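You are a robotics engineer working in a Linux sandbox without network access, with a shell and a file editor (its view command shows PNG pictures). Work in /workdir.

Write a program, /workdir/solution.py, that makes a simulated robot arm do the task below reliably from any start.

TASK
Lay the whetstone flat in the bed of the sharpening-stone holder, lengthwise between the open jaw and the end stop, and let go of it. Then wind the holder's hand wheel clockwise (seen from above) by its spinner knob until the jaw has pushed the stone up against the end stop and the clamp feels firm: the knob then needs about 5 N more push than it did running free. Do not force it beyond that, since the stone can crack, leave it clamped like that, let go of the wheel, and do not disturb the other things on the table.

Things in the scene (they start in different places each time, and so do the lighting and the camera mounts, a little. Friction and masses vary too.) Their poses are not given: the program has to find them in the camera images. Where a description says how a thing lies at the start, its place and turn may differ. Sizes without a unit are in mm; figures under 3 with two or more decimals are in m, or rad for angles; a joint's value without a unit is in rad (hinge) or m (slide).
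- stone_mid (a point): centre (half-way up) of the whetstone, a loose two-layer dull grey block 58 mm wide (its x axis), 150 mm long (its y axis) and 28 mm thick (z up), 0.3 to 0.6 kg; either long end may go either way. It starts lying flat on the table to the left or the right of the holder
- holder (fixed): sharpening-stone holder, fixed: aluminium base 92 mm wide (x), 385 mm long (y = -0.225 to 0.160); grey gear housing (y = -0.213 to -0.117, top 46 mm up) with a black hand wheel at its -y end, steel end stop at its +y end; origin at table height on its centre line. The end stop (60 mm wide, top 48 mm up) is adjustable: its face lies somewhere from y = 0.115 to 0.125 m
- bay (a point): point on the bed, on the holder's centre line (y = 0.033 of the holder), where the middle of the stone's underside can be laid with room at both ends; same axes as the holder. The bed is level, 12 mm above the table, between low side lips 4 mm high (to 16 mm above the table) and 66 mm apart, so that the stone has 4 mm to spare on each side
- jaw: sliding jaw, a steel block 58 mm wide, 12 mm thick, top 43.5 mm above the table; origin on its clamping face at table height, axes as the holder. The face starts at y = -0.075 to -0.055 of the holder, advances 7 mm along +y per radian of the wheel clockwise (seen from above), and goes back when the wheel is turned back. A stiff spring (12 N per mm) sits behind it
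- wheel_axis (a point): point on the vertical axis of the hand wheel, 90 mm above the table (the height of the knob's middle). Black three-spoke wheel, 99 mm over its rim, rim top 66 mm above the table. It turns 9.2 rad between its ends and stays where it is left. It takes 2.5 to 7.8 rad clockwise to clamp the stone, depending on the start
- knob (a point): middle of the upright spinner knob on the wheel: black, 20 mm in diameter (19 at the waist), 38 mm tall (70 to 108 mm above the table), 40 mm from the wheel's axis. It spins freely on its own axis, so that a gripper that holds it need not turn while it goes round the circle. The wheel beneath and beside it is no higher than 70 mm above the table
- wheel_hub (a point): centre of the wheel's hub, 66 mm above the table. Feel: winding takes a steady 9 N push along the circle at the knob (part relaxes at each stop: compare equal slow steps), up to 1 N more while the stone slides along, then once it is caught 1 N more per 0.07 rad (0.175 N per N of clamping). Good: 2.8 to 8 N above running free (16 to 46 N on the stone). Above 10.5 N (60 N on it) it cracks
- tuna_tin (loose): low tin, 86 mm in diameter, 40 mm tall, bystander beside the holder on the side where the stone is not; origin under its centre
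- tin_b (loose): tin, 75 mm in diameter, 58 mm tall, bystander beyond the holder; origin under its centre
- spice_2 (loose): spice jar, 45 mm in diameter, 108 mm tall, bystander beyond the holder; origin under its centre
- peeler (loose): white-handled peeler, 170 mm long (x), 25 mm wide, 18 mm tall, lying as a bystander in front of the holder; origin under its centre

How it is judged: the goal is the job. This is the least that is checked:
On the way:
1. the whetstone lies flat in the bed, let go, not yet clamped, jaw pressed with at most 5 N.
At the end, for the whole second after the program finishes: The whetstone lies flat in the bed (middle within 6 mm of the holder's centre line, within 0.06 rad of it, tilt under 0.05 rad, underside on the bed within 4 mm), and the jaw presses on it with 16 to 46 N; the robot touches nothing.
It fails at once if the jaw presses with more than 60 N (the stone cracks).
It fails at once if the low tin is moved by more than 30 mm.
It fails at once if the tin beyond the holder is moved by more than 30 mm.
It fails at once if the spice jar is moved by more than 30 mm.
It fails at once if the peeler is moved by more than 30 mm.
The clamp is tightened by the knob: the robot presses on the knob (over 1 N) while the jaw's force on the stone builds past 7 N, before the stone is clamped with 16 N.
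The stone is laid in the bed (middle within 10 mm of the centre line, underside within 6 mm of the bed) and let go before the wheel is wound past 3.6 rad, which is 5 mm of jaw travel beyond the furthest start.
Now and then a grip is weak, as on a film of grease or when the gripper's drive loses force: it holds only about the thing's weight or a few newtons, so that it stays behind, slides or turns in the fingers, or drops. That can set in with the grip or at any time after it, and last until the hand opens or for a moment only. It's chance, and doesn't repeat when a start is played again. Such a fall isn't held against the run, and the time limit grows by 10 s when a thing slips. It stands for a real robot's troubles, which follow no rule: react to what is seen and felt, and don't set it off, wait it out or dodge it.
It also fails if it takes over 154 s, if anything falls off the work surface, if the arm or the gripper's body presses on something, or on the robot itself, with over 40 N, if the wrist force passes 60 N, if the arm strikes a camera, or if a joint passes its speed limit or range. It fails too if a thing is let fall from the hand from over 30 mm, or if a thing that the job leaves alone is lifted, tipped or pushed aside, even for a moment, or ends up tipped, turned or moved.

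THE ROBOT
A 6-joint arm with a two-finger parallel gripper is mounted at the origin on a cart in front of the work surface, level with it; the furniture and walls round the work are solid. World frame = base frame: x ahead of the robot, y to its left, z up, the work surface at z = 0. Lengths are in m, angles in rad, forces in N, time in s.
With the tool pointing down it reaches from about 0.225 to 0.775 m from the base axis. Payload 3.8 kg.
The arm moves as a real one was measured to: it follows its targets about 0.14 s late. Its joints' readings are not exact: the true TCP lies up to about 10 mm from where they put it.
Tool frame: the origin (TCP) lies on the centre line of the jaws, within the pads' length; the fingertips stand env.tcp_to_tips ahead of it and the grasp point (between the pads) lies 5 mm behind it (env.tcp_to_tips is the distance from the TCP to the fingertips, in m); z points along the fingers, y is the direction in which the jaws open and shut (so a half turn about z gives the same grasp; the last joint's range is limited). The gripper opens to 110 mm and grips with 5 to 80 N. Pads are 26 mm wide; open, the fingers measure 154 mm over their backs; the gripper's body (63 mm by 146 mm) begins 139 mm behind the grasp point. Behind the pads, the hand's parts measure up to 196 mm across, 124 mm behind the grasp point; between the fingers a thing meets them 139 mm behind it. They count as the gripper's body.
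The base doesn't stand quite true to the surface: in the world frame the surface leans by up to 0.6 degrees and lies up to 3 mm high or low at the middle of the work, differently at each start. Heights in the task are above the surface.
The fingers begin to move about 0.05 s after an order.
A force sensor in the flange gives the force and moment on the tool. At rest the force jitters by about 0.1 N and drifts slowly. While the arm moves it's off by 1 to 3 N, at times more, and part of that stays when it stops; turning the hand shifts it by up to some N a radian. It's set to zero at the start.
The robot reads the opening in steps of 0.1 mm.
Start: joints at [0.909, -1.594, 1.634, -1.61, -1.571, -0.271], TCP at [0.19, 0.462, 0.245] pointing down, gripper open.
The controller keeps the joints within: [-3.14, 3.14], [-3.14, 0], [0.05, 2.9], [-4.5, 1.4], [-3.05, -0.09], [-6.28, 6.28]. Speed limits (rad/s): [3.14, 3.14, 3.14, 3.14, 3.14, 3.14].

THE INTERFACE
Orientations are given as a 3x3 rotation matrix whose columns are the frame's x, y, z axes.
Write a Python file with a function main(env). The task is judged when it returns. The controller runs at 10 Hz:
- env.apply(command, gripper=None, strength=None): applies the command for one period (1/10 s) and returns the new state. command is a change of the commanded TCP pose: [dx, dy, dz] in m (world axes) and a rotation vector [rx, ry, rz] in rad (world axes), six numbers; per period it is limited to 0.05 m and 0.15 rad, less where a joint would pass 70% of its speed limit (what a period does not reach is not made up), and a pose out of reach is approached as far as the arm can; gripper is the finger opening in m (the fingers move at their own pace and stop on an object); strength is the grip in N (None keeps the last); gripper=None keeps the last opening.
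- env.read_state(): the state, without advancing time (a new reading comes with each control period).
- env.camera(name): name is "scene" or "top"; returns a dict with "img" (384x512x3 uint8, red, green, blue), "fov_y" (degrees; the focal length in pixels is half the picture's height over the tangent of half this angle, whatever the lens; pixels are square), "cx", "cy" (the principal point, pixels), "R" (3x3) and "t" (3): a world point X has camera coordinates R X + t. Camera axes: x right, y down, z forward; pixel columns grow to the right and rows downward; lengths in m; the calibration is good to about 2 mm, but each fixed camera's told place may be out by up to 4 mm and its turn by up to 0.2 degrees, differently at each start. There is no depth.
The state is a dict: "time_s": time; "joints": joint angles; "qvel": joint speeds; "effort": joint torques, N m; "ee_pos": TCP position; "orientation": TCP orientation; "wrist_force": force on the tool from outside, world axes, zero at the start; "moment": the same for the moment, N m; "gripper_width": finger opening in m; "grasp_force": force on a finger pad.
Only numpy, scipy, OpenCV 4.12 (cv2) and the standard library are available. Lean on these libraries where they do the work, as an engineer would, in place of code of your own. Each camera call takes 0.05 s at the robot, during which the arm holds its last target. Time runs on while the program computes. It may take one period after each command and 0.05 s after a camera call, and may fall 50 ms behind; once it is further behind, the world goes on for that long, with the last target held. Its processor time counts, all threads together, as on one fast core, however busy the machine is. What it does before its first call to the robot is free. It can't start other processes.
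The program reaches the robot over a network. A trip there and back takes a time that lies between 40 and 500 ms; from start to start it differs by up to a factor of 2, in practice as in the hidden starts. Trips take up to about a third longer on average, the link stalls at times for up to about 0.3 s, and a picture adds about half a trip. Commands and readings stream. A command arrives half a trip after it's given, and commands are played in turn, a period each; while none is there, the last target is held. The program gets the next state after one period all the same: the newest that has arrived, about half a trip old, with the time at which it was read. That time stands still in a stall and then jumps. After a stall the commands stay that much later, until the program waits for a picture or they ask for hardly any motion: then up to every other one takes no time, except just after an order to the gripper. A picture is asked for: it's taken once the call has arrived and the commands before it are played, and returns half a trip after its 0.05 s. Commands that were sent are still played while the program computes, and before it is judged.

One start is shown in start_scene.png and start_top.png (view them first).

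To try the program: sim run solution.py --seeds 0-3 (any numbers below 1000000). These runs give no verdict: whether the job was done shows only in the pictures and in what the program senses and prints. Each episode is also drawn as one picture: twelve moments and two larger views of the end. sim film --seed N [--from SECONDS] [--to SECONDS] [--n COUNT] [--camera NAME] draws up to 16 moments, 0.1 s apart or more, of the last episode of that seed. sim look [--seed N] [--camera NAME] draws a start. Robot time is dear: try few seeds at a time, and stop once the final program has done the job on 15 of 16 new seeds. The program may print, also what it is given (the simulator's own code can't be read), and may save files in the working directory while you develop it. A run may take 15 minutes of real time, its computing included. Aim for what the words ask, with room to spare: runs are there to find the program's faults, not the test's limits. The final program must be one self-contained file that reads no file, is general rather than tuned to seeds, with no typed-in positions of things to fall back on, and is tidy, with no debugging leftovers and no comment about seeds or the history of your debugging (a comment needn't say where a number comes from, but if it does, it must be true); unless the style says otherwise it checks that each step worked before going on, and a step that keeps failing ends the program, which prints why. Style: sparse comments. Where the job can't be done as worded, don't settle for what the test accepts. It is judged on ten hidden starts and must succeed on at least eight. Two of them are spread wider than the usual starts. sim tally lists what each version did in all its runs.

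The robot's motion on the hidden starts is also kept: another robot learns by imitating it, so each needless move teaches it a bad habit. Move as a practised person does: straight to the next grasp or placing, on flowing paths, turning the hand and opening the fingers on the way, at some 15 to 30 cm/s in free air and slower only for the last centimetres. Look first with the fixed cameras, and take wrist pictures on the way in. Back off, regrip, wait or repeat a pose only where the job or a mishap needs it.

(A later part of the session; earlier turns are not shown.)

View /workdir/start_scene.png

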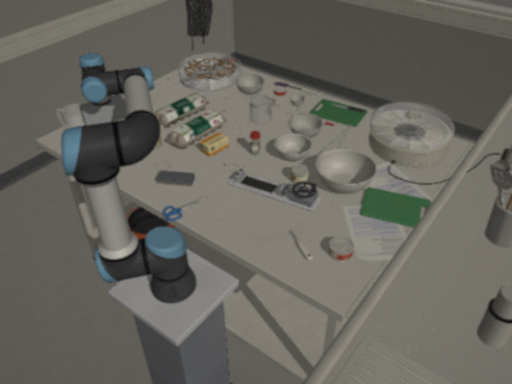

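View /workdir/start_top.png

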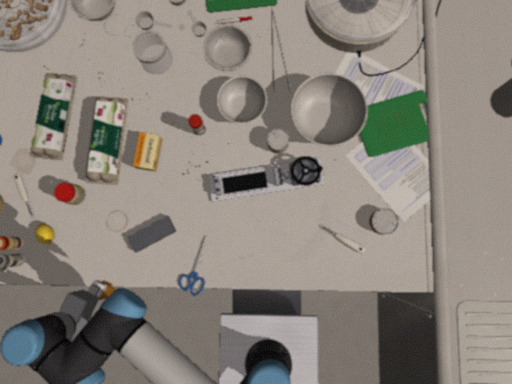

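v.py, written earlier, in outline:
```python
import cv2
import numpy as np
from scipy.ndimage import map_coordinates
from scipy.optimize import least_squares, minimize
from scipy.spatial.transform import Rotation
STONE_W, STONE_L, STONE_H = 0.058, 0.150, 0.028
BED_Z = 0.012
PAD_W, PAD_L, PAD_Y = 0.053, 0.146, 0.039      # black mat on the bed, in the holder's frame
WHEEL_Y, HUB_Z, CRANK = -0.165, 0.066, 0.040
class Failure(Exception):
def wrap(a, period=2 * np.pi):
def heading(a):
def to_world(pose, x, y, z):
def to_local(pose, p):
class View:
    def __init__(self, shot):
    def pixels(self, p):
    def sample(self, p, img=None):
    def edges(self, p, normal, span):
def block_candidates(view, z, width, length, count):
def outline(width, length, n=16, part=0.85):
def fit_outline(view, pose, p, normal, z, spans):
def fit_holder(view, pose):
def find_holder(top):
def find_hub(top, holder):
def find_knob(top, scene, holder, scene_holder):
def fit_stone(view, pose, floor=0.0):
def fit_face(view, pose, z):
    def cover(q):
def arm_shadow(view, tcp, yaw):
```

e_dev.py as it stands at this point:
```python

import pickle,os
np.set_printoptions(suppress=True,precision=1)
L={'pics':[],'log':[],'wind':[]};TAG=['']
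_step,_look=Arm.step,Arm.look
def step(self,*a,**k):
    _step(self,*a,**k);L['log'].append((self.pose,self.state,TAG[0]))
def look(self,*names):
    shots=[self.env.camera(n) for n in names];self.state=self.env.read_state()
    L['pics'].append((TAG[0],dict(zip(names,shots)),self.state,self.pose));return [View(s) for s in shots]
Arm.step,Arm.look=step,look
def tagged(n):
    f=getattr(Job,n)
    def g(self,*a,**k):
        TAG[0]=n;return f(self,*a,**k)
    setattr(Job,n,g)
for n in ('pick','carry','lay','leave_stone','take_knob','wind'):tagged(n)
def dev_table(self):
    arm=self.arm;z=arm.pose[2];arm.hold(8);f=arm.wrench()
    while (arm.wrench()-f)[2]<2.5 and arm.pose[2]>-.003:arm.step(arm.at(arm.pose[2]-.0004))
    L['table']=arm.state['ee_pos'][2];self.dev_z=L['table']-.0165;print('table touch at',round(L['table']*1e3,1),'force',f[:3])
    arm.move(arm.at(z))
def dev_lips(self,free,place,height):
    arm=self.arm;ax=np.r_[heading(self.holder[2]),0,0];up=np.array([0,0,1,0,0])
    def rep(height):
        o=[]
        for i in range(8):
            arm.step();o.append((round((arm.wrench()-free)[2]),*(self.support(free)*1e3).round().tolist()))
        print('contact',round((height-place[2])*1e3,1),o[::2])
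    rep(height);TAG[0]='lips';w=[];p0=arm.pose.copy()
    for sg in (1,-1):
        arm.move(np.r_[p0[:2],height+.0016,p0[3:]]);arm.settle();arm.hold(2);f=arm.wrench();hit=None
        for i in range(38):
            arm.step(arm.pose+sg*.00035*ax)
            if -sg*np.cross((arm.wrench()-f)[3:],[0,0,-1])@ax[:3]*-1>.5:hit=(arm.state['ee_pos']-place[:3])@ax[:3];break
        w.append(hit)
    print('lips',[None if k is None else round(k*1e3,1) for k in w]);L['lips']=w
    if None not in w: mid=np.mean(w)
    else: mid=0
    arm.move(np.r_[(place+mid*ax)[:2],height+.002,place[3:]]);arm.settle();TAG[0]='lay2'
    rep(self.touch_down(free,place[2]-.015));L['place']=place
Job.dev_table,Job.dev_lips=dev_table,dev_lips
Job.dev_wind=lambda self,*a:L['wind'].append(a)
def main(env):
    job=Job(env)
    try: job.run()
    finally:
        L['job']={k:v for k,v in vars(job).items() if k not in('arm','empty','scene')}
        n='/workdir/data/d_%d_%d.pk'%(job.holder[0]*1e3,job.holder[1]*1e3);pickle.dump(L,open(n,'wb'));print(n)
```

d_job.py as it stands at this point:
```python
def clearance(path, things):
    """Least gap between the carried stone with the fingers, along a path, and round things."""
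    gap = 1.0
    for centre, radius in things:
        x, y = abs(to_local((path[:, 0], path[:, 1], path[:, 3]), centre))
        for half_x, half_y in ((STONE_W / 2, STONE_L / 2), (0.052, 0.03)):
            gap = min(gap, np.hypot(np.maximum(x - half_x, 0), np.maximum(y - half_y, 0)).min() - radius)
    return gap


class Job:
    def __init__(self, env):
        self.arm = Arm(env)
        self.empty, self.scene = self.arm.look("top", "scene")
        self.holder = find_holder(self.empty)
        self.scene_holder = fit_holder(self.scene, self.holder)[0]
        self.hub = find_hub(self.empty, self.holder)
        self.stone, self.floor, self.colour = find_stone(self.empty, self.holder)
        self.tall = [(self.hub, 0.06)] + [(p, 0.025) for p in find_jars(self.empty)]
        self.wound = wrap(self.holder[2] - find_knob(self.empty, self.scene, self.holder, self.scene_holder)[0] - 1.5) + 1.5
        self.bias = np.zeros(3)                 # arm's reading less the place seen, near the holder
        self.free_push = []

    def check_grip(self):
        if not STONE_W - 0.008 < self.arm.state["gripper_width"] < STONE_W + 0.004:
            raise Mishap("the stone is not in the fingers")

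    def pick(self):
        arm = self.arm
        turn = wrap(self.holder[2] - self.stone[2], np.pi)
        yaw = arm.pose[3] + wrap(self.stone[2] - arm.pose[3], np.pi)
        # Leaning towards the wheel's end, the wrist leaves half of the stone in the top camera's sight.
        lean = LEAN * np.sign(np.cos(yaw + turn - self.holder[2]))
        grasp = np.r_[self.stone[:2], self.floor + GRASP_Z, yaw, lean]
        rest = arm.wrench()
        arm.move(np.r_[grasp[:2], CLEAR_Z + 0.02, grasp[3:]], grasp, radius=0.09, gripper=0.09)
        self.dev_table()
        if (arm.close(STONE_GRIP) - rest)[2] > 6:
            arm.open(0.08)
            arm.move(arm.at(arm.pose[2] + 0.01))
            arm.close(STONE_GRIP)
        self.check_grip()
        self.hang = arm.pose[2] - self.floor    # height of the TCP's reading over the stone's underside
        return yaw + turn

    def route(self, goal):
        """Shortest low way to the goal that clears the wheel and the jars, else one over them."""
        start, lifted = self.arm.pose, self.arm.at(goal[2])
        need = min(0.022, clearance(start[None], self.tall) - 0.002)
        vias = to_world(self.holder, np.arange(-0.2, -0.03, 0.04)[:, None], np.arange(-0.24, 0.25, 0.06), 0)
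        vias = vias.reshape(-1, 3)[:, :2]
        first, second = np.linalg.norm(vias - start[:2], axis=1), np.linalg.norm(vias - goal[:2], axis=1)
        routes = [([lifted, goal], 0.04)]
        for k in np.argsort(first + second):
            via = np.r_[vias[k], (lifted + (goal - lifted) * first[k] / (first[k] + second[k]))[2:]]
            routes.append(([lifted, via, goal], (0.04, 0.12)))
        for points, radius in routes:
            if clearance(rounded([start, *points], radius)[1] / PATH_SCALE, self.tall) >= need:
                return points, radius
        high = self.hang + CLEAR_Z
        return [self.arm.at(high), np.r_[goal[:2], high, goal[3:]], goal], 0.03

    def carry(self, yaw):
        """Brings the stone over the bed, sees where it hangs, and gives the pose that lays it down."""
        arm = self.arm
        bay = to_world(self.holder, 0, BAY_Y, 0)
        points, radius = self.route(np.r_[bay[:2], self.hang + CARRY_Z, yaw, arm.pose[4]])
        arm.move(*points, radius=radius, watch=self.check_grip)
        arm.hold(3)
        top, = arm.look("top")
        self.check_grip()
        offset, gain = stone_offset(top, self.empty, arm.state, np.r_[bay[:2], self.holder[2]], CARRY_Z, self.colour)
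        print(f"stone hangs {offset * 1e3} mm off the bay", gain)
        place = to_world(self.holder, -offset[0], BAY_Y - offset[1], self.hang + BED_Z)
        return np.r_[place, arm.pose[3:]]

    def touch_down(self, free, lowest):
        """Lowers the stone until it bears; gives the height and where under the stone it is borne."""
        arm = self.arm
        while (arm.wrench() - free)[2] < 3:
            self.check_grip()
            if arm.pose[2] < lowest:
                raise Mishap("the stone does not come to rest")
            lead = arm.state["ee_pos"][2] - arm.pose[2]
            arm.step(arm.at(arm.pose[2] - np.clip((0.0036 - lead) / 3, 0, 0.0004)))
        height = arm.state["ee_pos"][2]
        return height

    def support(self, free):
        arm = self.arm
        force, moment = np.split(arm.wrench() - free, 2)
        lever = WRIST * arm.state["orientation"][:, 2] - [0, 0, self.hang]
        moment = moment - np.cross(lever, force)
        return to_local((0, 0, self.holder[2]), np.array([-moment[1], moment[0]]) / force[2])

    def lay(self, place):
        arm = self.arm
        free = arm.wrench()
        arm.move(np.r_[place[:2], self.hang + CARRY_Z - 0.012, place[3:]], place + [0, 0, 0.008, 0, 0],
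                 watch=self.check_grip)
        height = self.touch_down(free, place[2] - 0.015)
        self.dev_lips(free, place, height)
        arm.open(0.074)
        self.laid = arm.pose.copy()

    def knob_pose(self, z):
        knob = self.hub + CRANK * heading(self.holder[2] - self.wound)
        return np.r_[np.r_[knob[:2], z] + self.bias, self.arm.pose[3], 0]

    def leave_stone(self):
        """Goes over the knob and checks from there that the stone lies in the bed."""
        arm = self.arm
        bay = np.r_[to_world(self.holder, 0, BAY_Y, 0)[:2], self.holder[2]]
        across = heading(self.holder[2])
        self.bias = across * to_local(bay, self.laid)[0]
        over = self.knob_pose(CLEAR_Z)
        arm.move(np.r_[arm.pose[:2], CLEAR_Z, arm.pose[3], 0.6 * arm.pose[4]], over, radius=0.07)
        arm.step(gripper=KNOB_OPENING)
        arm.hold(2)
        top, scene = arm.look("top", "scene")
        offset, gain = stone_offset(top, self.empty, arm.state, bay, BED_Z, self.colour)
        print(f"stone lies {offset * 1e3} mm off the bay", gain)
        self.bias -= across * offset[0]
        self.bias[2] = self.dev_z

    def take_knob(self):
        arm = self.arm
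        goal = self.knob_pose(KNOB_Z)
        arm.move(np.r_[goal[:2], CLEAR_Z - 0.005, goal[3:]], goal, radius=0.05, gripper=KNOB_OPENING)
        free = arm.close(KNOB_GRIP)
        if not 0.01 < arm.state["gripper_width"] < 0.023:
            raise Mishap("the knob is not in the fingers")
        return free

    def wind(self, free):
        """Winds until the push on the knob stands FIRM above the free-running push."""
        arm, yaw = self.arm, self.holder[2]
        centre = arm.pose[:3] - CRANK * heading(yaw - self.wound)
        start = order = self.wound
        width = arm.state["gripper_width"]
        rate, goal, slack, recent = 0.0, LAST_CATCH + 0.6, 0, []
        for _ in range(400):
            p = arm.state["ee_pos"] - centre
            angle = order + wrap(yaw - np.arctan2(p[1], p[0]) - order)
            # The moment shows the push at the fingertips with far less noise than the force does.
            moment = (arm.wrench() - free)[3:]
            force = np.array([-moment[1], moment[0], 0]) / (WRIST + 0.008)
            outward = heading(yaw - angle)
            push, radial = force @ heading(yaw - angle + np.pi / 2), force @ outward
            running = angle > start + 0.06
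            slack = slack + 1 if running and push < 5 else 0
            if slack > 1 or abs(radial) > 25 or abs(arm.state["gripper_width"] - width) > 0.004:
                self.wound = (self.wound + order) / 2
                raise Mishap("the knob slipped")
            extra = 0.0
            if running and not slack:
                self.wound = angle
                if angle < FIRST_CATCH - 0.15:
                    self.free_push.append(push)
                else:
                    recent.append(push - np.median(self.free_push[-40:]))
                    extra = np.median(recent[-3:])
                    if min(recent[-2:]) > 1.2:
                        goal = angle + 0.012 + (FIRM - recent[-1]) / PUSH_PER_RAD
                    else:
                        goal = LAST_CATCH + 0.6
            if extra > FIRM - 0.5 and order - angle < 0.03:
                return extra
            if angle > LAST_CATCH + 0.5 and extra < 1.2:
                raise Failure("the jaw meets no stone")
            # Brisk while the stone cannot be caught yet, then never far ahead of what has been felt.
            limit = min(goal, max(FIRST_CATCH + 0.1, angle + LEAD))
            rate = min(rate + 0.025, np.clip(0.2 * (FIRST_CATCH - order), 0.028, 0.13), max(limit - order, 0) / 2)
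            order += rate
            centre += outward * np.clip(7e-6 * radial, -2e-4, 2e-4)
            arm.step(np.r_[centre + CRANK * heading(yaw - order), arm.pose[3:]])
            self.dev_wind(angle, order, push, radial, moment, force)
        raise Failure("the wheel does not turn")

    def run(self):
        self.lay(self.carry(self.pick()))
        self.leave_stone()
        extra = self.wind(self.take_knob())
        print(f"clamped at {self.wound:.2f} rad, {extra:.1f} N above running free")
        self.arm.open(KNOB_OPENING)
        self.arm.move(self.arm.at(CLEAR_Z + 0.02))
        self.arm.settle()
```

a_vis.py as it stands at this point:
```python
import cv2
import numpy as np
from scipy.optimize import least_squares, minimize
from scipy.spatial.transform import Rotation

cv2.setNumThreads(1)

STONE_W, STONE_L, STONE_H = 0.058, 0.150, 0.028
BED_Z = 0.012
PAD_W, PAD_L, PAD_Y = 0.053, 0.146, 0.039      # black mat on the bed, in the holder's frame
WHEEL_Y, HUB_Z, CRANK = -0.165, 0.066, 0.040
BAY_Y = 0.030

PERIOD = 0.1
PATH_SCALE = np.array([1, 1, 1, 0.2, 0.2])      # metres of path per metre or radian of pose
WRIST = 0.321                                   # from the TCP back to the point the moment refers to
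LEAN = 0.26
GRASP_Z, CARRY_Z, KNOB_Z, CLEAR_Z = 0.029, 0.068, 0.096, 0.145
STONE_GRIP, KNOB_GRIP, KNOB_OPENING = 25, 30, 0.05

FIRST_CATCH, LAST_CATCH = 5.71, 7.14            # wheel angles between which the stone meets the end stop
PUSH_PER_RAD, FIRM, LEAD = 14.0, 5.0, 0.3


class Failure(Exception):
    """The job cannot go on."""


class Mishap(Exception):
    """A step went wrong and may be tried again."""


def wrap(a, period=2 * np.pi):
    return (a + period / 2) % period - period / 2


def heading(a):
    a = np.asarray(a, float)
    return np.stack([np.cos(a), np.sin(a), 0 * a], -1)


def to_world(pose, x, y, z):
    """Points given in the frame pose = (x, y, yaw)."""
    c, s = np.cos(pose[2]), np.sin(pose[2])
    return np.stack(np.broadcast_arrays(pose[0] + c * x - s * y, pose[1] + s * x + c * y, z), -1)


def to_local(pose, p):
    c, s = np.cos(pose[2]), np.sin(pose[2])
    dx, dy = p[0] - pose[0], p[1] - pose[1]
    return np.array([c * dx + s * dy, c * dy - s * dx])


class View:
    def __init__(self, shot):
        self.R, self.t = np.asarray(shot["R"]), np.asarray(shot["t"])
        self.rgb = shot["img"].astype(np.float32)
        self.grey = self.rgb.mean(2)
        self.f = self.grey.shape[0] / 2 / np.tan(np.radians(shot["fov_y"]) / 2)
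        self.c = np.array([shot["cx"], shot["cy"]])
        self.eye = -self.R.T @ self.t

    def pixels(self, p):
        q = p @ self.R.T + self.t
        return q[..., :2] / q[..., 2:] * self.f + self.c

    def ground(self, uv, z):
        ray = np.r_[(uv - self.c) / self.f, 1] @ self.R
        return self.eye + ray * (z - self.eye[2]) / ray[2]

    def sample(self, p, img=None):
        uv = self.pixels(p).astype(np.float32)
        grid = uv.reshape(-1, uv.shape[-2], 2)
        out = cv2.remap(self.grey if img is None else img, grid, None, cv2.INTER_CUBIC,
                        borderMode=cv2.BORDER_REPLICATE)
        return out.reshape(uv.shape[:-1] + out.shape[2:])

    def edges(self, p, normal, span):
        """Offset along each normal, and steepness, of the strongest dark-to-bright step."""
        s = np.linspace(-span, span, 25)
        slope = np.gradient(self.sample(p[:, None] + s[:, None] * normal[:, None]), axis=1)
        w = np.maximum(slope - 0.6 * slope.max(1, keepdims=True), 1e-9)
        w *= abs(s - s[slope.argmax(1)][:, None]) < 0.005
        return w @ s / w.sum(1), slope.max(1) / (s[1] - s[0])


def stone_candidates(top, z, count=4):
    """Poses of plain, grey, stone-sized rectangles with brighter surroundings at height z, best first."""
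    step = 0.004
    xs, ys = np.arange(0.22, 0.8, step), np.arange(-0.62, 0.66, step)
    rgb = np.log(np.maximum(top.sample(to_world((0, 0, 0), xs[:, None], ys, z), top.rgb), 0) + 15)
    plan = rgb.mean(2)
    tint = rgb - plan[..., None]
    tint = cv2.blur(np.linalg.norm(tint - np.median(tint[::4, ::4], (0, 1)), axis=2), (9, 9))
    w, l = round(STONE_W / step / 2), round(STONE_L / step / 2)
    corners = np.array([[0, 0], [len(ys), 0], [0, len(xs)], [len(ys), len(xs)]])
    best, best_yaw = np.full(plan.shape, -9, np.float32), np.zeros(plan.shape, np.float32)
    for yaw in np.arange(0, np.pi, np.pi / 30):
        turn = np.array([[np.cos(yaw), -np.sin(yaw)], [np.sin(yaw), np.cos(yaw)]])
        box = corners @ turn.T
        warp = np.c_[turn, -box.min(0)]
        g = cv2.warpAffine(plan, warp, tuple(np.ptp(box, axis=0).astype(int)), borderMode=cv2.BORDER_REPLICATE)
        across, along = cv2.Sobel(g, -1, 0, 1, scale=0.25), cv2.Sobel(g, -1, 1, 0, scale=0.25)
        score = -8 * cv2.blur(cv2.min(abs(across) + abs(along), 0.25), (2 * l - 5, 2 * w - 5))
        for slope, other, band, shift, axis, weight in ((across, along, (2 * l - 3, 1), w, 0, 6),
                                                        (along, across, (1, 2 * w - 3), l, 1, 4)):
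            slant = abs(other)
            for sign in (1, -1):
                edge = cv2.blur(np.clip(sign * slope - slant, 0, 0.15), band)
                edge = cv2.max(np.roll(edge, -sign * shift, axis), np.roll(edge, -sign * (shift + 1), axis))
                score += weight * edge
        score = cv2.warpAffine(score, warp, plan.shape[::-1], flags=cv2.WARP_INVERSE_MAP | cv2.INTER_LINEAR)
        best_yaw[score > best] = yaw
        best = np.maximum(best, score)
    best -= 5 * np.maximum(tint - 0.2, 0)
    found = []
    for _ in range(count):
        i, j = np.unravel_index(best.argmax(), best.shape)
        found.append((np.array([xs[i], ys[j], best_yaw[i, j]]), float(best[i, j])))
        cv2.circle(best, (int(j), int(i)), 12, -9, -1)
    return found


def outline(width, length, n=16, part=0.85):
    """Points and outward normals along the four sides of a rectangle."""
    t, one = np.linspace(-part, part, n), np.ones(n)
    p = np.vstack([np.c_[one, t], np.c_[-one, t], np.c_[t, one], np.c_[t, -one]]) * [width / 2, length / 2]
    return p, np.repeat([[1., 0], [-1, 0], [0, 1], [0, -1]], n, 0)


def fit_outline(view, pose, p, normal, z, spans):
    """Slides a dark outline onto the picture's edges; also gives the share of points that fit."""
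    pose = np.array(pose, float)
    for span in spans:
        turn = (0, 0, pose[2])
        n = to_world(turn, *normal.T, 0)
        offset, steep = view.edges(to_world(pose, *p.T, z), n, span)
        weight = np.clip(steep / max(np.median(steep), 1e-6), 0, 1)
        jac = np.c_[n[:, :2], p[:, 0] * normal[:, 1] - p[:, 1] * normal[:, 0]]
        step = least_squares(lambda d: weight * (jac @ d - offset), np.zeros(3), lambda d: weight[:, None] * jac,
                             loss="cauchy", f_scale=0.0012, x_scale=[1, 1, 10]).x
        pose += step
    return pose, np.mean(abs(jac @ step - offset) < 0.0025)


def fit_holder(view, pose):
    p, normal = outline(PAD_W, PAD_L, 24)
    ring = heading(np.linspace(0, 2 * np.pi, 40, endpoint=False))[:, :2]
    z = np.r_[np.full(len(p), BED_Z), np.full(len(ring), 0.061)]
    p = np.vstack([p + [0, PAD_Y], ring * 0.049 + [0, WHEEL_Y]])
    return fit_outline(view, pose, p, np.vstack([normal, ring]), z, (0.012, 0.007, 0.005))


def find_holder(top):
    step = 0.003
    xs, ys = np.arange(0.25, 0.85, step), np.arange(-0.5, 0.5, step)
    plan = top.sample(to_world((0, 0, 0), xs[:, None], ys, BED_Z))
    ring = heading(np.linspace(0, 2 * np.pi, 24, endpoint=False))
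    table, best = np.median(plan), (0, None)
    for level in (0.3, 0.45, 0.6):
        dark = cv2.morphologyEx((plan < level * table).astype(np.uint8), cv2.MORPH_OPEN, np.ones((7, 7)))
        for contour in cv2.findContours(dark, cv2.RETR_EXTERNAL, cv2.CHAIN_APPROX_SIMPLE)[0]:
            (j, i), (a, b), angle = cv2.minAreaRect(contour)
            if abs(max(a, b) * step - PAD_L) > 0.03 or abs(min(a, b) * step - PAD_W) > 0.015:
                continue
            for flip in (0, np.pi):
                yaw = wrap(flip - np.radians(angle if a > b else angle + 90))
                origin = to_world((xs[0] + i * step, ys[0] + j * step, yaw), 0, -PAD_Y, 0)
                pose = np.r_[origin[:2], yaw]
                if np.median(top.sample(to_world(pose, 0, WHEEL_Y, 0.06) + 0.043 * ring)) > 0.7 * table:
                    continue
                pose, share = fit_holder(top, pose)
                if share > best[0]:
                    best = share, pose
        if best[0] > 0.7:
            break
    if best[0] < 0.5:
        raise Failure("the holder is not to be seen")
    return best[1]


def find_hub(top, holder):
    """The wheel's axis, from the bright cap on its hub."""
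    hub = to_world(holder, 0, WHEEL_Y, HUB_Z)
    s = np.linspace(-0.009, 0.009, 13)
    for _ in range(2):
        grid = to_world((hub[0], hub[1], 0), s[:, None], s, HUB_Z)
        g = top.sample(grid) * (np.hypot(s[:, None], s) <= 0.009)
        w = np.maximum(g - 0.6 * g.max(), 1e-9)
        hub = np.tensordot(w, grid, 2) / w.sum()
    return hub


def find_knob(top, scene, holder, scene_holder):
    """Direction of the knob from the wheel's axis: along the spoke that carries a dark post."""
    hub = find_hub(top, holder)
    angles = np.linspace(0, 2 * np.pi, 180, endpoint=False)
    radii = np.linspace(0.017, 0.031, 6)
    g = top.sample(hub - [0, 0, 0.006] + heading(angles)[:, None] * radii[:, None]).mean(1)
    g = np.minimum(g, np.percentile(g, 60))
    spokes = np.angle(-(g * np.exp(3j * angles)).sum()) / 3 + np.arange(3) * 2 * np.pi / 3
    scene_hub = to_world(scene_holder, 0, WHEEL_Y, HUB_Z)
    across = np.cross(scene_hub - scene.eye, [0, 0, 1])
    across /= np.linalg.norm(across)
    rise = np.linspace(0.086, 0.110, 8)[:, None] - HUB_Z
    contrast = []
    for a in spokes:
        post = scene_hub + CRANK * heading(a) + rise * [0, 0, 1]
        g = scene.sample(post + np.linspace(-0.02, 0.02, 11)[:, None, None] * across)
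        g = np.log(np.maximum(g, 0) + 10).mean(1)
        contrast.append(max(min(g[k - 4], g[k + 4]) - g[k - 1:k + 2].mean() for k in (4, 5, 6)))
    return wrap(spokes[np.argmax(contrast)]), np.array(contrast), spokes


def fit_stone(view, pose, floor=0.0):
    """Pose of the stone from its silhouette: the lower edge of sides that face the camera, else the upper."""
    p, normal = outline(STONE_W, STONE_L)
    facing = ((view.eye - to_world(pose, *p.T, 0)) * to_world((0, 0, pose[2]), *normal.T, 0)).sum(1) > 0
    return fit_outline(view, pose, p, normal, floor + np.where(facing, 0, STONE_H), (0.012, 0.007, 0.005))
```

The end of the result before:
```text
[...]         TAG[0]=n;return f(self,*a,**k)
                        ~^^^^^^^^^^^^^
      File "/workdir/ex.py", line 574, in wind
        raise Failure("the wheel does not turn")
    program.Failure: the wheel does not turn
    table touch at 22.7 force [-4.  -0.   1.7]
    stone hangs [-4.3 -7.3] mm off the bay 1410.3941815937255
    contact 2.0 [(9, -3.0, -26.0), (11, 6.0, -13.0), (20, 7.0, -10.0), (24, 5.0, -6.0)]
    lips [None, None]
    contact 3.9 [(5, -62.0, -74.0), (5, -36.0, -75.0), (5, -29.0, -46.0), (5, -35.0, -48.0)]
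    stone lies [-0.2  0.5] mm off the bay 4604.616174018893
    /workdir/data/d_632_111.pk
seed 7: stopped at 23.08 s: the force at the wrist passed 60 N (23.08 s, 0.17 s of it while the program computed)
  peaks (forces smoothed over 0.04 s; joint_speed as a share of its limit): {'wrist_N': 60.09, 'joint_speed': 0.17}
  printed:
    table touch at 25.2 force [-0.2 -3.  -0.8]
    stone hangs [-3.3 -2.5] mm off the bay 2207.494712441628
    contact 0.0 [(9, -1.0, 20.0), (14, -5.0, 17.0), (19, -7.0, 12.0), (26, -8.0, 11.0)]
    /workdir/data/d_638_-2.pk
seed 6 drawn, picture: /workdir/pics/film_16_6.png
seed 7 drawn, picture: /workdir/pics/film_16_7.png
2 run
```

```bash
cd /workdir; cat > t7.py <<'E'
import pickle,sys,numpy as np
np.set_printoptions(suppress=True,linewidth=200,precision=2)
L=pickle.load(open('data/d_632_111.pk','rb'))
R=[l for l in L['log'] if l[2]=='lips']
for p,s,t in R[:70:2]: print(round(s['time_s'],2),p[:3]*1e3,(s['ee_pos']-p[:3])*1e3,s['wrist_force'],s['moment'],round(s['gripper_width']*1e3,1))
for w in L['wind'][:135:3]+L['wind'][-2:]:print(np.array(w[:4]),w[4])
E
python3 t7.py
```

```text
18.62 [639.58 148.86  41.81] [0.76 0.19 0.32] [-7.23 -0.7  21.04] [0.57 1.76 0.5 ] 56.1
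18.78 [639.58 148.86  44.6 ] [ 0.74  0.2  -2.52] [-7.1  -0.85 20.87] [0.58 1.76 0.5 ] 56.1
19.01 [639.58 148.86  44.6 ] [ 0.73  0.2  -2.51] [-7.59 -0.53 20.87] [0.58 1.77 0.5 ] 56.1
19.16 [639.58 148.86  44.6 ] [ 0.74  0.22 -2.43] [-5.67 -0.23 16.9 ] [0.44 1.11 0.33] 56.1
19.41 [639.58 148.86  44.6 ] [-0.27 -0.01 -1.18] [-1.23  0.63 -2.79] [-0.99  0.09  0.03] 56.1
19.6 [639.58 148.86  44.6 ] [-0.35 -0.07 -0.53] [-1.05  0.46 -3.15] [-1.02  0.09  0.04] 56.1
19.82 [639.58 148.86  44.6 ] [-0.39 -0.06 -0.52] [-0.98  0.39 -3.7 ] [-1.02  0.08  0.04] 56.1
19.97 [639.93 148.83  44.6 ] [-0.72 -0.03 -0.52] [-1.06  0.46 -3.3 ] [-1.03  0.07  0.02] 56.1
20.15 [640.62 148.78  44.6 ] [-1.41 -0.   -0.51] [-1.08  0.72 -3.34] [-1.03  0.08  0.04] 56.1
20.4 [641.32 148.73  44.6 ] [-2.14  0.09 -0.52] [-1.24  0.49 -3.34] [-1.02  0.07  0.03] 56.1
20.56 [642.02 148.67  44.6 ] [-2.69  0.14 -0.51] [-1.23  0.31 -3.1 ] [-1.02  0.08  0.04] 56.1
20.82 [642.72 148.62  44.6 ] [-2.71  0.15 -0.52] [-1.38  0.15 -3.53] [-1.03  0.07  0.04] 56.1
21.02 [643.42 148.57  44.6 ] [-2.71  0.18 -0.51] [-1.64  0.44 -3.64] [-1.02  0.07  0.04] 56.1
21.18 [644.11 148.52  44.6 ] [-2.84  0.15 -0.51] [-1.62  0.32 -3.77] [-1.03  0.08  0.04] 56.1
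21.43 [644.81 148.46  44.6 ] [-2.73  0.15 -0.56] [-1.3   0.57 -3.57] [-1.02  0.08  0.05] 56.1
21.6 [645.51 148.41  44.6 ] [-2.76  0.17 -0.5 ] [-1.34  0.2  -3.3 ] [-1.03  0.09  0.03] 56.1
21.72 [646.21 148.36  44.6 ] [-3.05  0.15 -0.51] [-1.31  0.47 -3.34] [-1.01  0.09  0.04] 56.1
22.02 [646.91 148.31  44.6 ] [-3.    0.17 -0.63] [-4.52  0.73 -2.76] [-0.93  1.11  0.23] 56.1
22.22 [647.6  148.25  44.6 ] [-3.5   0.26 -0.84] [-9.61  0.58 -0.66] [-0.85  2.71  0.69] 56.1
22.42 [648.3 148.2  44.6] [-4.08  0.32 -1.01] [-13.55  -0.1    0.78] [-0.8   3.96  1.03] 56.1
22.57 [649.   148.15  44.6 ] [-4.63  0.38 -1.13] [-16.98  -0.32   2.31] [-0.75  5.04  1.32] 56.3
22.83 [649.7 148.1  44.6] [-5.09  0.49 -1.24] [-24.69  -0.96   6.96] [-0.65  7.57  2.02] 56.4
23.03 [650.4  148.04  44.6 ] [-5.6   0.53 -1.3 ] [-31.14  -2.44  11.46] [-0.58  9.55  2.57] 56.5
23.2 [651.09 147.99  44.6 ] [-6.12  0.57 -1.33] [-36.36  -3.02  14.77] [-0.53 11.17  3.02] 56.7
23.43 [651.79 147.94  44.6 ] [-6.68  0.62 -1.54] [-42.07  -3.56  16.59] [-0.51 13.1   3.64] 56.7
23.47 [652.49 147.89  44.6 ] [-7.33  0.71 -1.57] [-42.86  -3.63  17.45] [-0.53 13.43  3.75] 56.8
23.82 [650.35 148.05  44.6 ] [-5.    0.55 -2.19] [-50.25  -3.99  17.63] [-0.61 15.92  4.41] 57.1
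24.02 [640.82 148.76  44.6 ] [ 4.97 -0.2  -2.3 ] [-51.22  -4.15  17.35] [-0.64 16.41  4.54] 57.9
24.23 [639.58 148.86  44.6 ] [ 6.87 -0.31 -2.32] [-51.78  -4.46  17.5 ] [-0.66 16.44  4.55] 59.3
24.37 [639.58 148.86  44.6 ] [ 7.38 -0.4  -2.35] [-51.11  -4.2   17.28] [-0.65 16.41  4.55] 60.2
24.62 [639.58 148.86  44.6 ] [ 4.14 -0.15 -1.64] [-6.04  1.94 -4.75] [-0.94  1.77  0.56] 56.3
24.78 [639.58 148.86  44.6 ] [ 0.88 -0.09 -0.47] [-2.08  0.29 -3.45] [-1.01  0.14  0.04] 56.3
24.98 [639.58 148.86  44.6 ] [-0.32 -0.04 -0.46] [-1.03  0.16 -3.37] [-1.02  0.08  0.03] 56.3
25.23 [639.23 148.88  44.6 ] [-0.02 -0.1  -0.53] [-0.83  0.42 -3.23] [-1.02  0.07  0.02] 56.3
25.38 [638.53 148.93  44.6 ] [ 0.68 -0.11 -0.51] [-0.81  0.36 -3.5 ] [-1.02  0.07  0.03] 56.3
[ 1.25  1.26 -4.53 -1.75] [0.19 1.58 0.  ]
[ 1.25  1.49 -4.46 -1.77] [0.2  1.56 0.01]
[ 1.25  1.87 -1.82 -1.16] [ 0.23  0.67 -0.  ]
[1.35 2.26 9.89 1.47] [-0.   -3.29 -0.03]
[1.68 2.65 9.65 2.99] [-1.54 -2.94  0.  ]
[2.   3.04 9.57 3.03] [-2.4  -2.28  0.02]
[2.35 3.43 9.48 3.91] [-3.2  -1.07  0.06]
[2.69 3.82 9.43 5.37] [-3.54  0.49  0.07]
[3.08 4.21 9.24 8.75] [-2.99  2.93  0.08]
[ 3.48  4.6   9.2  11.18] [-1.3   4.58  0.05]
[ 3.7   4.99  9.16 10.92] [-0.29  4.68  0.04]
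[4.32 5.33 8.86 7.24] [ 1.34  3.52 -0.01]
[4.63 5.52 8.96 4.86] [ 1.58  2.96 -0.01]
[5.06 5.62 8.83 1.52] [ 1.64  2.45 -0.02]
[ 5.36  5.7   8.71 -1.18] [ 1.61  2.4  -0.02]
[ 5.48  5.78  8.79 -2.21] [ 1.67  2.47 -0.02]
[ 5.59  5.86  8.86 -2.97] [ 1.81  2.48 -0.04]
[ 5.69  5.94  8.94 -2.99] [ 2.07  2.31 -0.04]
[ 5.75  6.02  8.81 -2.89] [ 2.17  2.14 -0.04]
[ 5.84  6.1   8.92 -2.46] [ 2.44  1.82 -0.05]
[ 5.93  6.19  8.9  -1.94] [ 2.64  1.43 -0.07]
[ 6.    6.27  8.94 -1.35] [ 2.79  1.04 -0.06]
[ 6.08  6.35  9.02 -0.77] [ 2.91  0.63 -0.08]
[ 6.17  6.43  8.96 -0.11] [ 2.94  0.15 -0.08]
[6.23 6.51 9.02 0.41] [ 2.96 -0.21 -0.07]
[6.32 6.59 9.09 1.03] [ 2.93 -0.68 -0.08]
[6.41 6.68 9.13 1.49] [ 2.85 -1.08 -0.08]
[6.47 6.75 9.19 1.83] [ 2.77 -1.36 -0.1 ]
[6.57 6.83 9.2  2.18] [ 2.57 -1.75 -0.08]
[6.64 6.91 9.2  2.39] [ 2.41 -1.99 -0.07]
[ 6.71  6.99 10.16  2.63] [ 2.51 -2.37 -0.08]
[ 6.78  7.01 11.07  2.88] [ 2.56 -2.76 -0.08]
[ 6.88  7.01 12.52  3.29] [ 2.54 -3.42 -0.09]
[ 6.96  7.02 13.35  3.34] [ 2.47 -3.79 -0.08]
[ 6.97  7.02 13.72  2.95] [ 2.59 -3.82 -0.1 ]
[ 6.97  7.02 13.76  2.51] [ 2.7  -3.73 -0.09]
[ 6.98  7.02 13.78  2.15] [ 2.76 -3.66 -0.09]
[ 6.98  7.02 13.76  1.82] [ 2.84 -3.58 -0.09]
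[ 6.98  7.03 13.65  1.43] [ 2.9  -3.46 -0.1 ]
[ 6.98  7.03 13.57  1.11] [ 2.96 -3.37 -0.1 ]
[ 6.98  7.03 13.73  0.93] [ 3.03 -3.36 -0.1 ]
[ 6.98  7.03 13.81  0.82] [ 3.06 -3.37 -0.09]
[ 6.99  7.03 13.85  0.77] [ 3.07 -3.38 -0.1 ]
[ 6.99  7.03 13.86  0.59] [ 3.11 -3.34 -0.1 ]
[ 6.99  7.03 13.83  0.5 ] [ 3.12 -3.31 -0.1 ]
[ 6.99  7.03 13.76  0.01] [ 3.22 -3.18 -0.1 ]
[ 6.99  7.03 13.76  0.02] [ 3.22 -3.19 -0.1 ]
```

```bash
cd /workdir; python3 - <<'E'
s=open('e_dev.py').read()
s=s.replace("if -sg*np.cross((arm.wrench()-f)[3:],[0,0,-1])@ax[:3]*-1>.5:","if np.linalg.norm((arm.wrench()-f)[3:5])>.5 and (i>12 or sg>0):").replace("sg*.00035*ax","sg*.0003*ax").replace("range(38)","range(42)").replace("arm.settle();arm.hold(2);f=","arm.hold(11);f=").replace("height+.002,place[3:]]);arm.settle()","height+.002,place[3:]]);arm.hold(11)")
open('e_dev.py','w').write(s)
s=open('d_job.py').read()
s=s.replace("angle + 0.012 +","angle + 0.045 +").replace("if extra > FIRM - 0.5 and order - angle < 0.03:","if extra > FIRM - 0.6 and order - angle < 0.08:")
open('d_job.py','w').write(s)
E
sed -i 's/= 0.029, 0.068/= 0.032, 0.068/' a_vis.py
cat a_vis.py b_vis.py c_arm.py d_job.py e_dev.py > ex.py; sim run ex.py --seeds 106,111,128,141
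```

```text
seed 106: ran (48.52 s, 0.28 s of it while the program computed)
  peaks (forces smoothed over 0.04 s; joint_speed as a share of its limit): {'wrist_N': 29.6, 'joint_speed': 0.26}
  printed:
    table touch at 21.7 force [-0.3 -0.1  1. ]
    stone hangs [-7.3 -2.6] mm off the bay 1919.255104033632
    contact 1.9 [(13, 14.0, 3.0), (19, 5.0, 4.0), (28, -0.0, 1.0), (31, 2.0, 2.0)]
    lips [np.float64(4.5), np.float64(-3.4)]
    contact 2.1 [(10, 19.0, -12.0), (19, 6.0, 2.0), (24, -1.0, 2.0), (29, 1.0, -0.0)]
    stone lies [0.7 1.3] mm off the bay 6038.249482545905
    clamped at 6.27 rad, 4.4 N above running free
    /workdir/data/d_620_44.pk
seed 111: ran (45.76 s, 0.25 s of it while the program computed)
  peaks (forces smoothed over 0.04 s; joint_speed as a share of its limit): {'wrist_N': 24.53, 'joint_speed': 0.36}
  printed:
    table touch at 24.8 force [-0.3  0.6  0.8]
    stone hangs [-5.8 -2.5] mm off the bay 1580.2504310159918
    contact -0.3 [(7, 9.0, -18.0), (11, 17.0, -2.0), (23, 3.0, 2.0), (26, -0.0, 2.0)]
    lips [np.float64(4.6), np.float64(-3.6)]
    contact -0.1 [(5, 3.0, 4.0), (12, 12.0, 2.0), (19, 5.0, 6.0), (28, -5.0, 2.0)]
    stone lies [1.5 0.2] mm off the bay 5213.05157289792
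    clamped at 6.23 rad, 4.5 N above running free
    /workdir/data/d_599_-35.pk
seed 128: ran (47.47 s, 0.28 s of it while the program computed)
  peaks (forces smoothed over 0.04 s; joint_speed as a share of its limit): {'wrist_N': 23.13, 'joint_speed': 0.48}
  printed:
    table touch at 22.4 force [ 2.2 -1.1  0.9]
    stone hangs [-7.4  4.3] mm off the bay 2061.7204728601373
    contact -1.7 [(8, 16.0, 11.0), (15, 18.0, 17.0), (20, 18.0, 5.0), (26, 20.0, 8.0)]
    lips [np.float64(4.0), np.float64(-3.2)]
    contact -1.8 [(11, 23.0, 12.0), (14, 23.0, 17.0), (24, 20.0, 9.0), (27, 22.0, 7.0)]
    stone lies [3.7 0.3] mm off the bay 5245.41423347377
    clamped at 6.94 rad, 4.6 N above running free
    /workdir/data/d_483_-59.pk
seed 141: ran (49.82 s, 0.27 s of it while the program computed)
  peaks (forces smoothed over 0.04 s; joint_speed as a share of its limit): {'wrist_N': 35.18, 'joint_speed': 0.33}
  printed:
    table touch at 24.7 force [2.  2.6 0.3]
    stone hangs [-6.8  7.2] mm off the bay 2090.0371995883543
    contact -0.3 [(11, 1.0, -14.0), (21, -5.0, -0.0), (31, -3.0, 1.0), (36, -2.0, 1.0)]
    lips [np.float64(5.1), np.float64(-2.8)]
    contact -0.5 [(14, -1.0, 2.0), (26, -2.0, -0.0), (33, -6.0, 0.0), (37, -8.0, -2.0)]
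    stone lies [ 1.1 -2.6] mm off the bay 5886.427843092882
    clamped at 6.96 rad, 4.7 N above running free
    /workdir/data/d_484_54.pk
seed 106 drawn, picture: /workdir/pics/film_20_106.png
seed 111 drawn, picture: /workdir/pics/film_20_111.png
seed 128 drawn, picture: /workdir/pics/film_20_128.png
seed 141 drawn, picture: /workdir/pics/film_20_141.png
4 run
```

```bash
cd /workdir; cat a_vis.py b_vis.py c_arm.py d_job.py > v.py; cat > t8.py <<'E'
from v import *
import pickle,glob
np.set_printoptions(suppress=True,linewidth=200,precision=1)
rows=[]
for n in ('632_111','620_44','599_-35','483_-59','484_54'):
    L=pickle.load(open(f'data/d_{n}.pk','rb'));J=L['job'];h=J['holder'];bay=np.r_[to_world(h,0,BAY_Y,0)[:2],h[2]];e=View(L['pics'][0][1]['top']);r=[]
    for p,z in zip(L['pics'][1:3],(CARRY_Z,BED_Z)):
        v=View(p[1]['top']);o,g=stone_offset(v,e,p[2],bay,z,J['colour'])
        G=to_world(bay,np.arange(.08,-.08,-.0005)[:,None],np.arange(.14,-.14,-.0005),z+.028)
        im=255*(v.sample(G,v.rgb).clip(0,255)/255)**.7;im[...,2]+=50*v.sample(G,hidden_by_arm(v,p[2]));im=im.clip(0,255).astype('u1')
        for sx in(1,-1):
            for sy in (1,-1,.5,0): cv2.drawMarker(im,(int((.14-o[1]-sy*.075)/.0005),int((.08-o[0]-sx*.029)/.0005)),(255,0,0),0,8)
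        r.append(im)
    p=L['pics'][2];v=View(p[1]['scene']);c=v.pixels(p[2]['ee_pos']+[0,0,.04]).astype(int)-32
    a=v.rgb[c[1]:c[1]+64,c[0]:c[0]+64];r.append(cv2.resize((255*(a/255)**.7).astype('u1'),(320,320),interpolation=cv2.INTER_CUBIC))
    m=(a[...,0]-a[...,2])/(a[...,0]+a[...,2]+20);r.append(cv2.resize(np.dstack([(m*400).clip(0,255)]*3).astype('u1'),(320,320),interpolation=0))
    rows.append(np.hstack(r))
    W=L['wind'];M=np.array([w[4] for w in W]);F=np.array([w[5] for w in W]);k=np.hypot(F[:,0],F[:,1])>6
    off=np.linalg.lstsq(np.c_[F[k,1],-F[k,0],np.ones(k.sum())],M[k,2],rcond=None)[0]
    print(n,'knob off',to_local((0,0,h[2]),off)*1e3,'maxradial',max(abs(w[3]) for w in W), 'bias',J['bias']*1e3)
    for l in [l for l in L['log'] if l[2]=='lay2'][-14:]:print('  ',l[1]['wrist_force'],l[1]['moment'],l[1]['gripper_width']) if n=='483_-59' else 0
cv2.imwrite('pics/z.png',np.vstack(rows)[...,::-1])
E
python3 t8.py
```

View /workdir/pics/z.png

```text
632_111 knob off [-7.4  1.8] maxradial 11.274426555117968 bias [ 4.5 -0.3  6.2]
620_44 knob off [-6.9  3.8] maxradial 6.824856081659307 bias [ 7.2 -0.2  5.2]
599_-35 knob off [-6.4  4.5] maxradial 6.865341845163685 bias [4.8 0.5 8.3]
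483_-59 knob off [-6.6  1. ] maxradial 14.081558231474059 bias [ 4.1 -0.2  5.9]
   [-3.9  0.5  5.9] [-0.3  0.8  0.3] 0.055993
   [-4.   0.5  6.1] [-0.3  0.8  0.3] 0.055993
   [-4.8  0.3  8.9] [-0.   1.   0.4] 0.055993
   [-7.1  0.7 16.1] [0.7 1.6 0.6] 0.055993
   [-7.7  0.7 19.4] [0.9 1.8 0.6] 0.055993
   [-8.7  0.9 21.9] [1.2 2.  0.7] 0.055993
   [-8.9  0.9 22.7] [1.2 2.  0.7] 0.055993
   [-8.9  0.9 22.4] [1.3 2.  0.7] 0.055993
   [-9.   0.8 22.3] [1.3 2.1 0.7] 0.055993
   [-8.7  0.9 22.6] [1.3 2.1 0.7] 0.055993
   [-8.8  0.9 22.7] [1.3 2.1 0.7] 0.055993
   [-8.7  0.9 22.6] [1.3 2.1 0.7] 0.055993
   [-8.7  0.6 22.5] [1.3 2.1 0.7] 0.055993
   [-0.6  0.3  1. ] [-0.7  0.   0. ] 0.071288
484_54 knob off [-6.9  4.4] maxradial 4.718065108034908 bias [ 6.7 -1.3  8.2]
```

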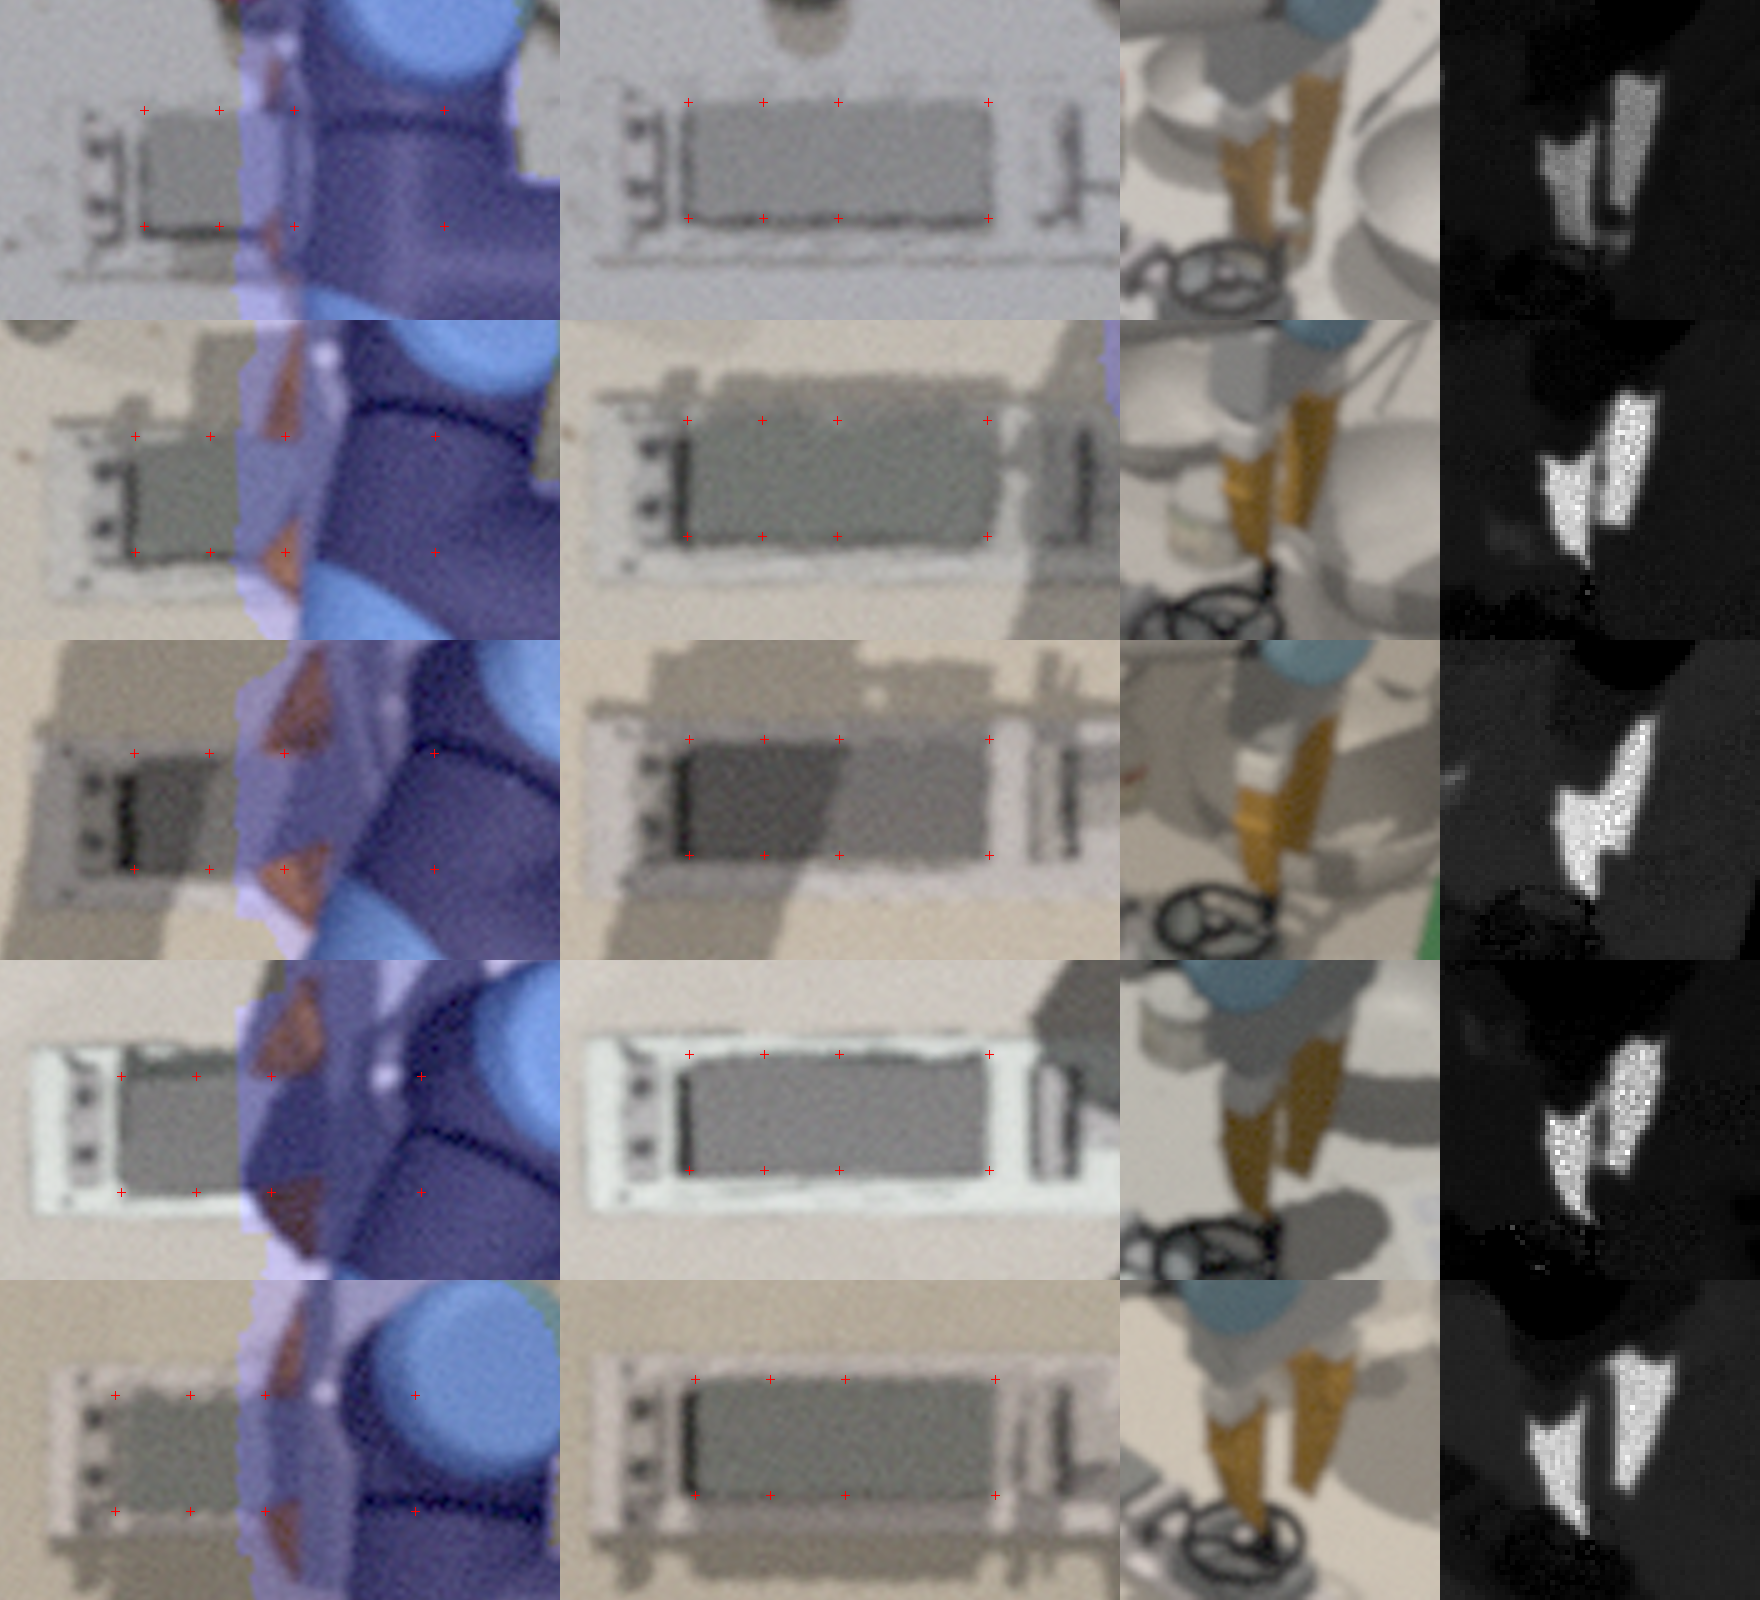

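```bash
cd /workdir; cat > fing.py <<'E'
def finger_shift(scene, state, tcp, shape=(0.009, 0.004, 0.013, 0.024)):
    """How many pixels the orange fingers are seen from where a TCP at tcp puts them; None if unclear."""
    zoom, reach = 4, 6
    frame, gap = state["orientation"], state["gripper_width"] / 2
    corner = np.rint(scene.pixels(tcp)).astype(int) - [17, 17]
    drawn = np.zeros((28 * zoom, 34 * zoom), np.float32)
    for side in (1, -1):
        finger = np.array([[x, side * (gap + y), z] for half, thick, z in ((*shape[:2], 0.014), (*shape[2:], -0.09))
                           for x in (-half, half) for y in (0, thick)])
        uv = (scene.pixels(tcp + finger @ frame.T) - corner) * zoom
        cv2.fillConvexPoly(drawn, cv2.convexHull(np.rint(uv * 16).astype(np.int32)), 1, shift=4)
    warp = np.array([[1 / zoom, 0, corner[0] - reach], [0, 1 / zoom, corner[1] - reach]])
    size = (drawn.shape[1] + 2 * reach * zoom, drawn.shape[0] + 2 * reach * zoom)
    r, _, b = cv2.split(cv2.warpAffine(scene.rgb, warp, size, flags=cv2.WARP_INVERSE_MAP | cv2.INTER_LINEAR))
    orange = (r - b) / (r + b + 20)
    orange = np.minimum(orange, np.percentile(orange, 93))
    match = cv2.matchTemplate(orange, cv2.GaussianBlur(drawn, (0, 0), 0.7 * zoom), cv2.TM_CCOEFF_NORMED)
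    _, best, _, where = cv2.minMaxLoc(match)
    return np.array(where) / zoom - reach, best
E
cat v.py fing.py > v2.py; cat > t9.py <<'E'
from v2 import *
import pickle
np.set_printoptions(suppress=True,linewidth=200,precision=2)
C=[]
for n in ('632_111','620_44','599_-35','483_-59','484_54'):
    L=pickle.load(open(f'data/d_{n}.pk','rb'));J=L['job'];h=J['holder'];p=L['pics'][2]
    bay=np.r_[to_world(h,0,BAY_Y,0)[:2],h[2]];bx=to_local(bay,J['laid'])[0]
    C.append((View(p[1]['scene']),p[2],p[2]['ee_pos']-bx*heading(h[2])+np.r_[(J['scene_holder']-h)[:2],0],h,L['table']-.0169,J))
f=lambda s:-np.mean([finger_shift(c[0],c[1],c[2],s/1e3)[1] for c in C])
r=minimize(f,[9,4,13,24],method='Nelder-Mead',options=dict(initial_simplex=np.array([9,4,13,24.])+np.vstack([np.zeros(4),3*np.eye(4)])));print(r.x,r.fun)
for v,s,t,h,z,J in C:
    d,b=finger_shift(v,s,t,r.x/1e3);A=np.array([heading(h[2]+np.pi/2),[0,0,1]])
    Jm=(v.pixels(t+.01*A)-v.pixels(t)).T/.01
    sh=to_world(J['scene_holder'],0,WHEEL_Y,0)-to_world(h,0,WHEEL_Y,0)-np.r_[(J['scene_holder']-h)[:2],0]
    print(b,-np.linalg.solve(Jm,d)*1e3,-np.linalg.solve(Jm,d-(v.pixels(t+sh)-v.pixels(t)))*1e3,z*1e3,s['gripper_width'],(s['ee_pos']-t)*1e3)
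E
python3 t9.py
```

```text
[-0.06  0.07 16.25 33.42] -0.9310998320579529
0.914498507976532 [ 2.01 23.46] [ 2.25 23.15] 5.788895047930297 0.050008000000000004 [-2.27 -6.73  0.  ]
0.9341084361076355 [ 4.85 23.16] [ 5.37 22.41] 4.796376015305665 0.050008000000000004 [-0.3  -8.82  0.  ]
0.9508165717124939 [ 4.52 26.79] [ 4.81 26.12] 7.931378601986575 0.050008000000000004 [-0.38 -4.28  0.  ]
0.9284435510635376 [ 0.28 18.49] [ 1.76 16.  ] 5.476011304068548 0.050008000000000004 [9.14 1.37 0.  ]
0.9276320934295654 [ 5.7 22.6] [ 7.13 20.86] 7.767885821777825 0.050008000000000004 [ -0.33 -10.66   0.  ]
```

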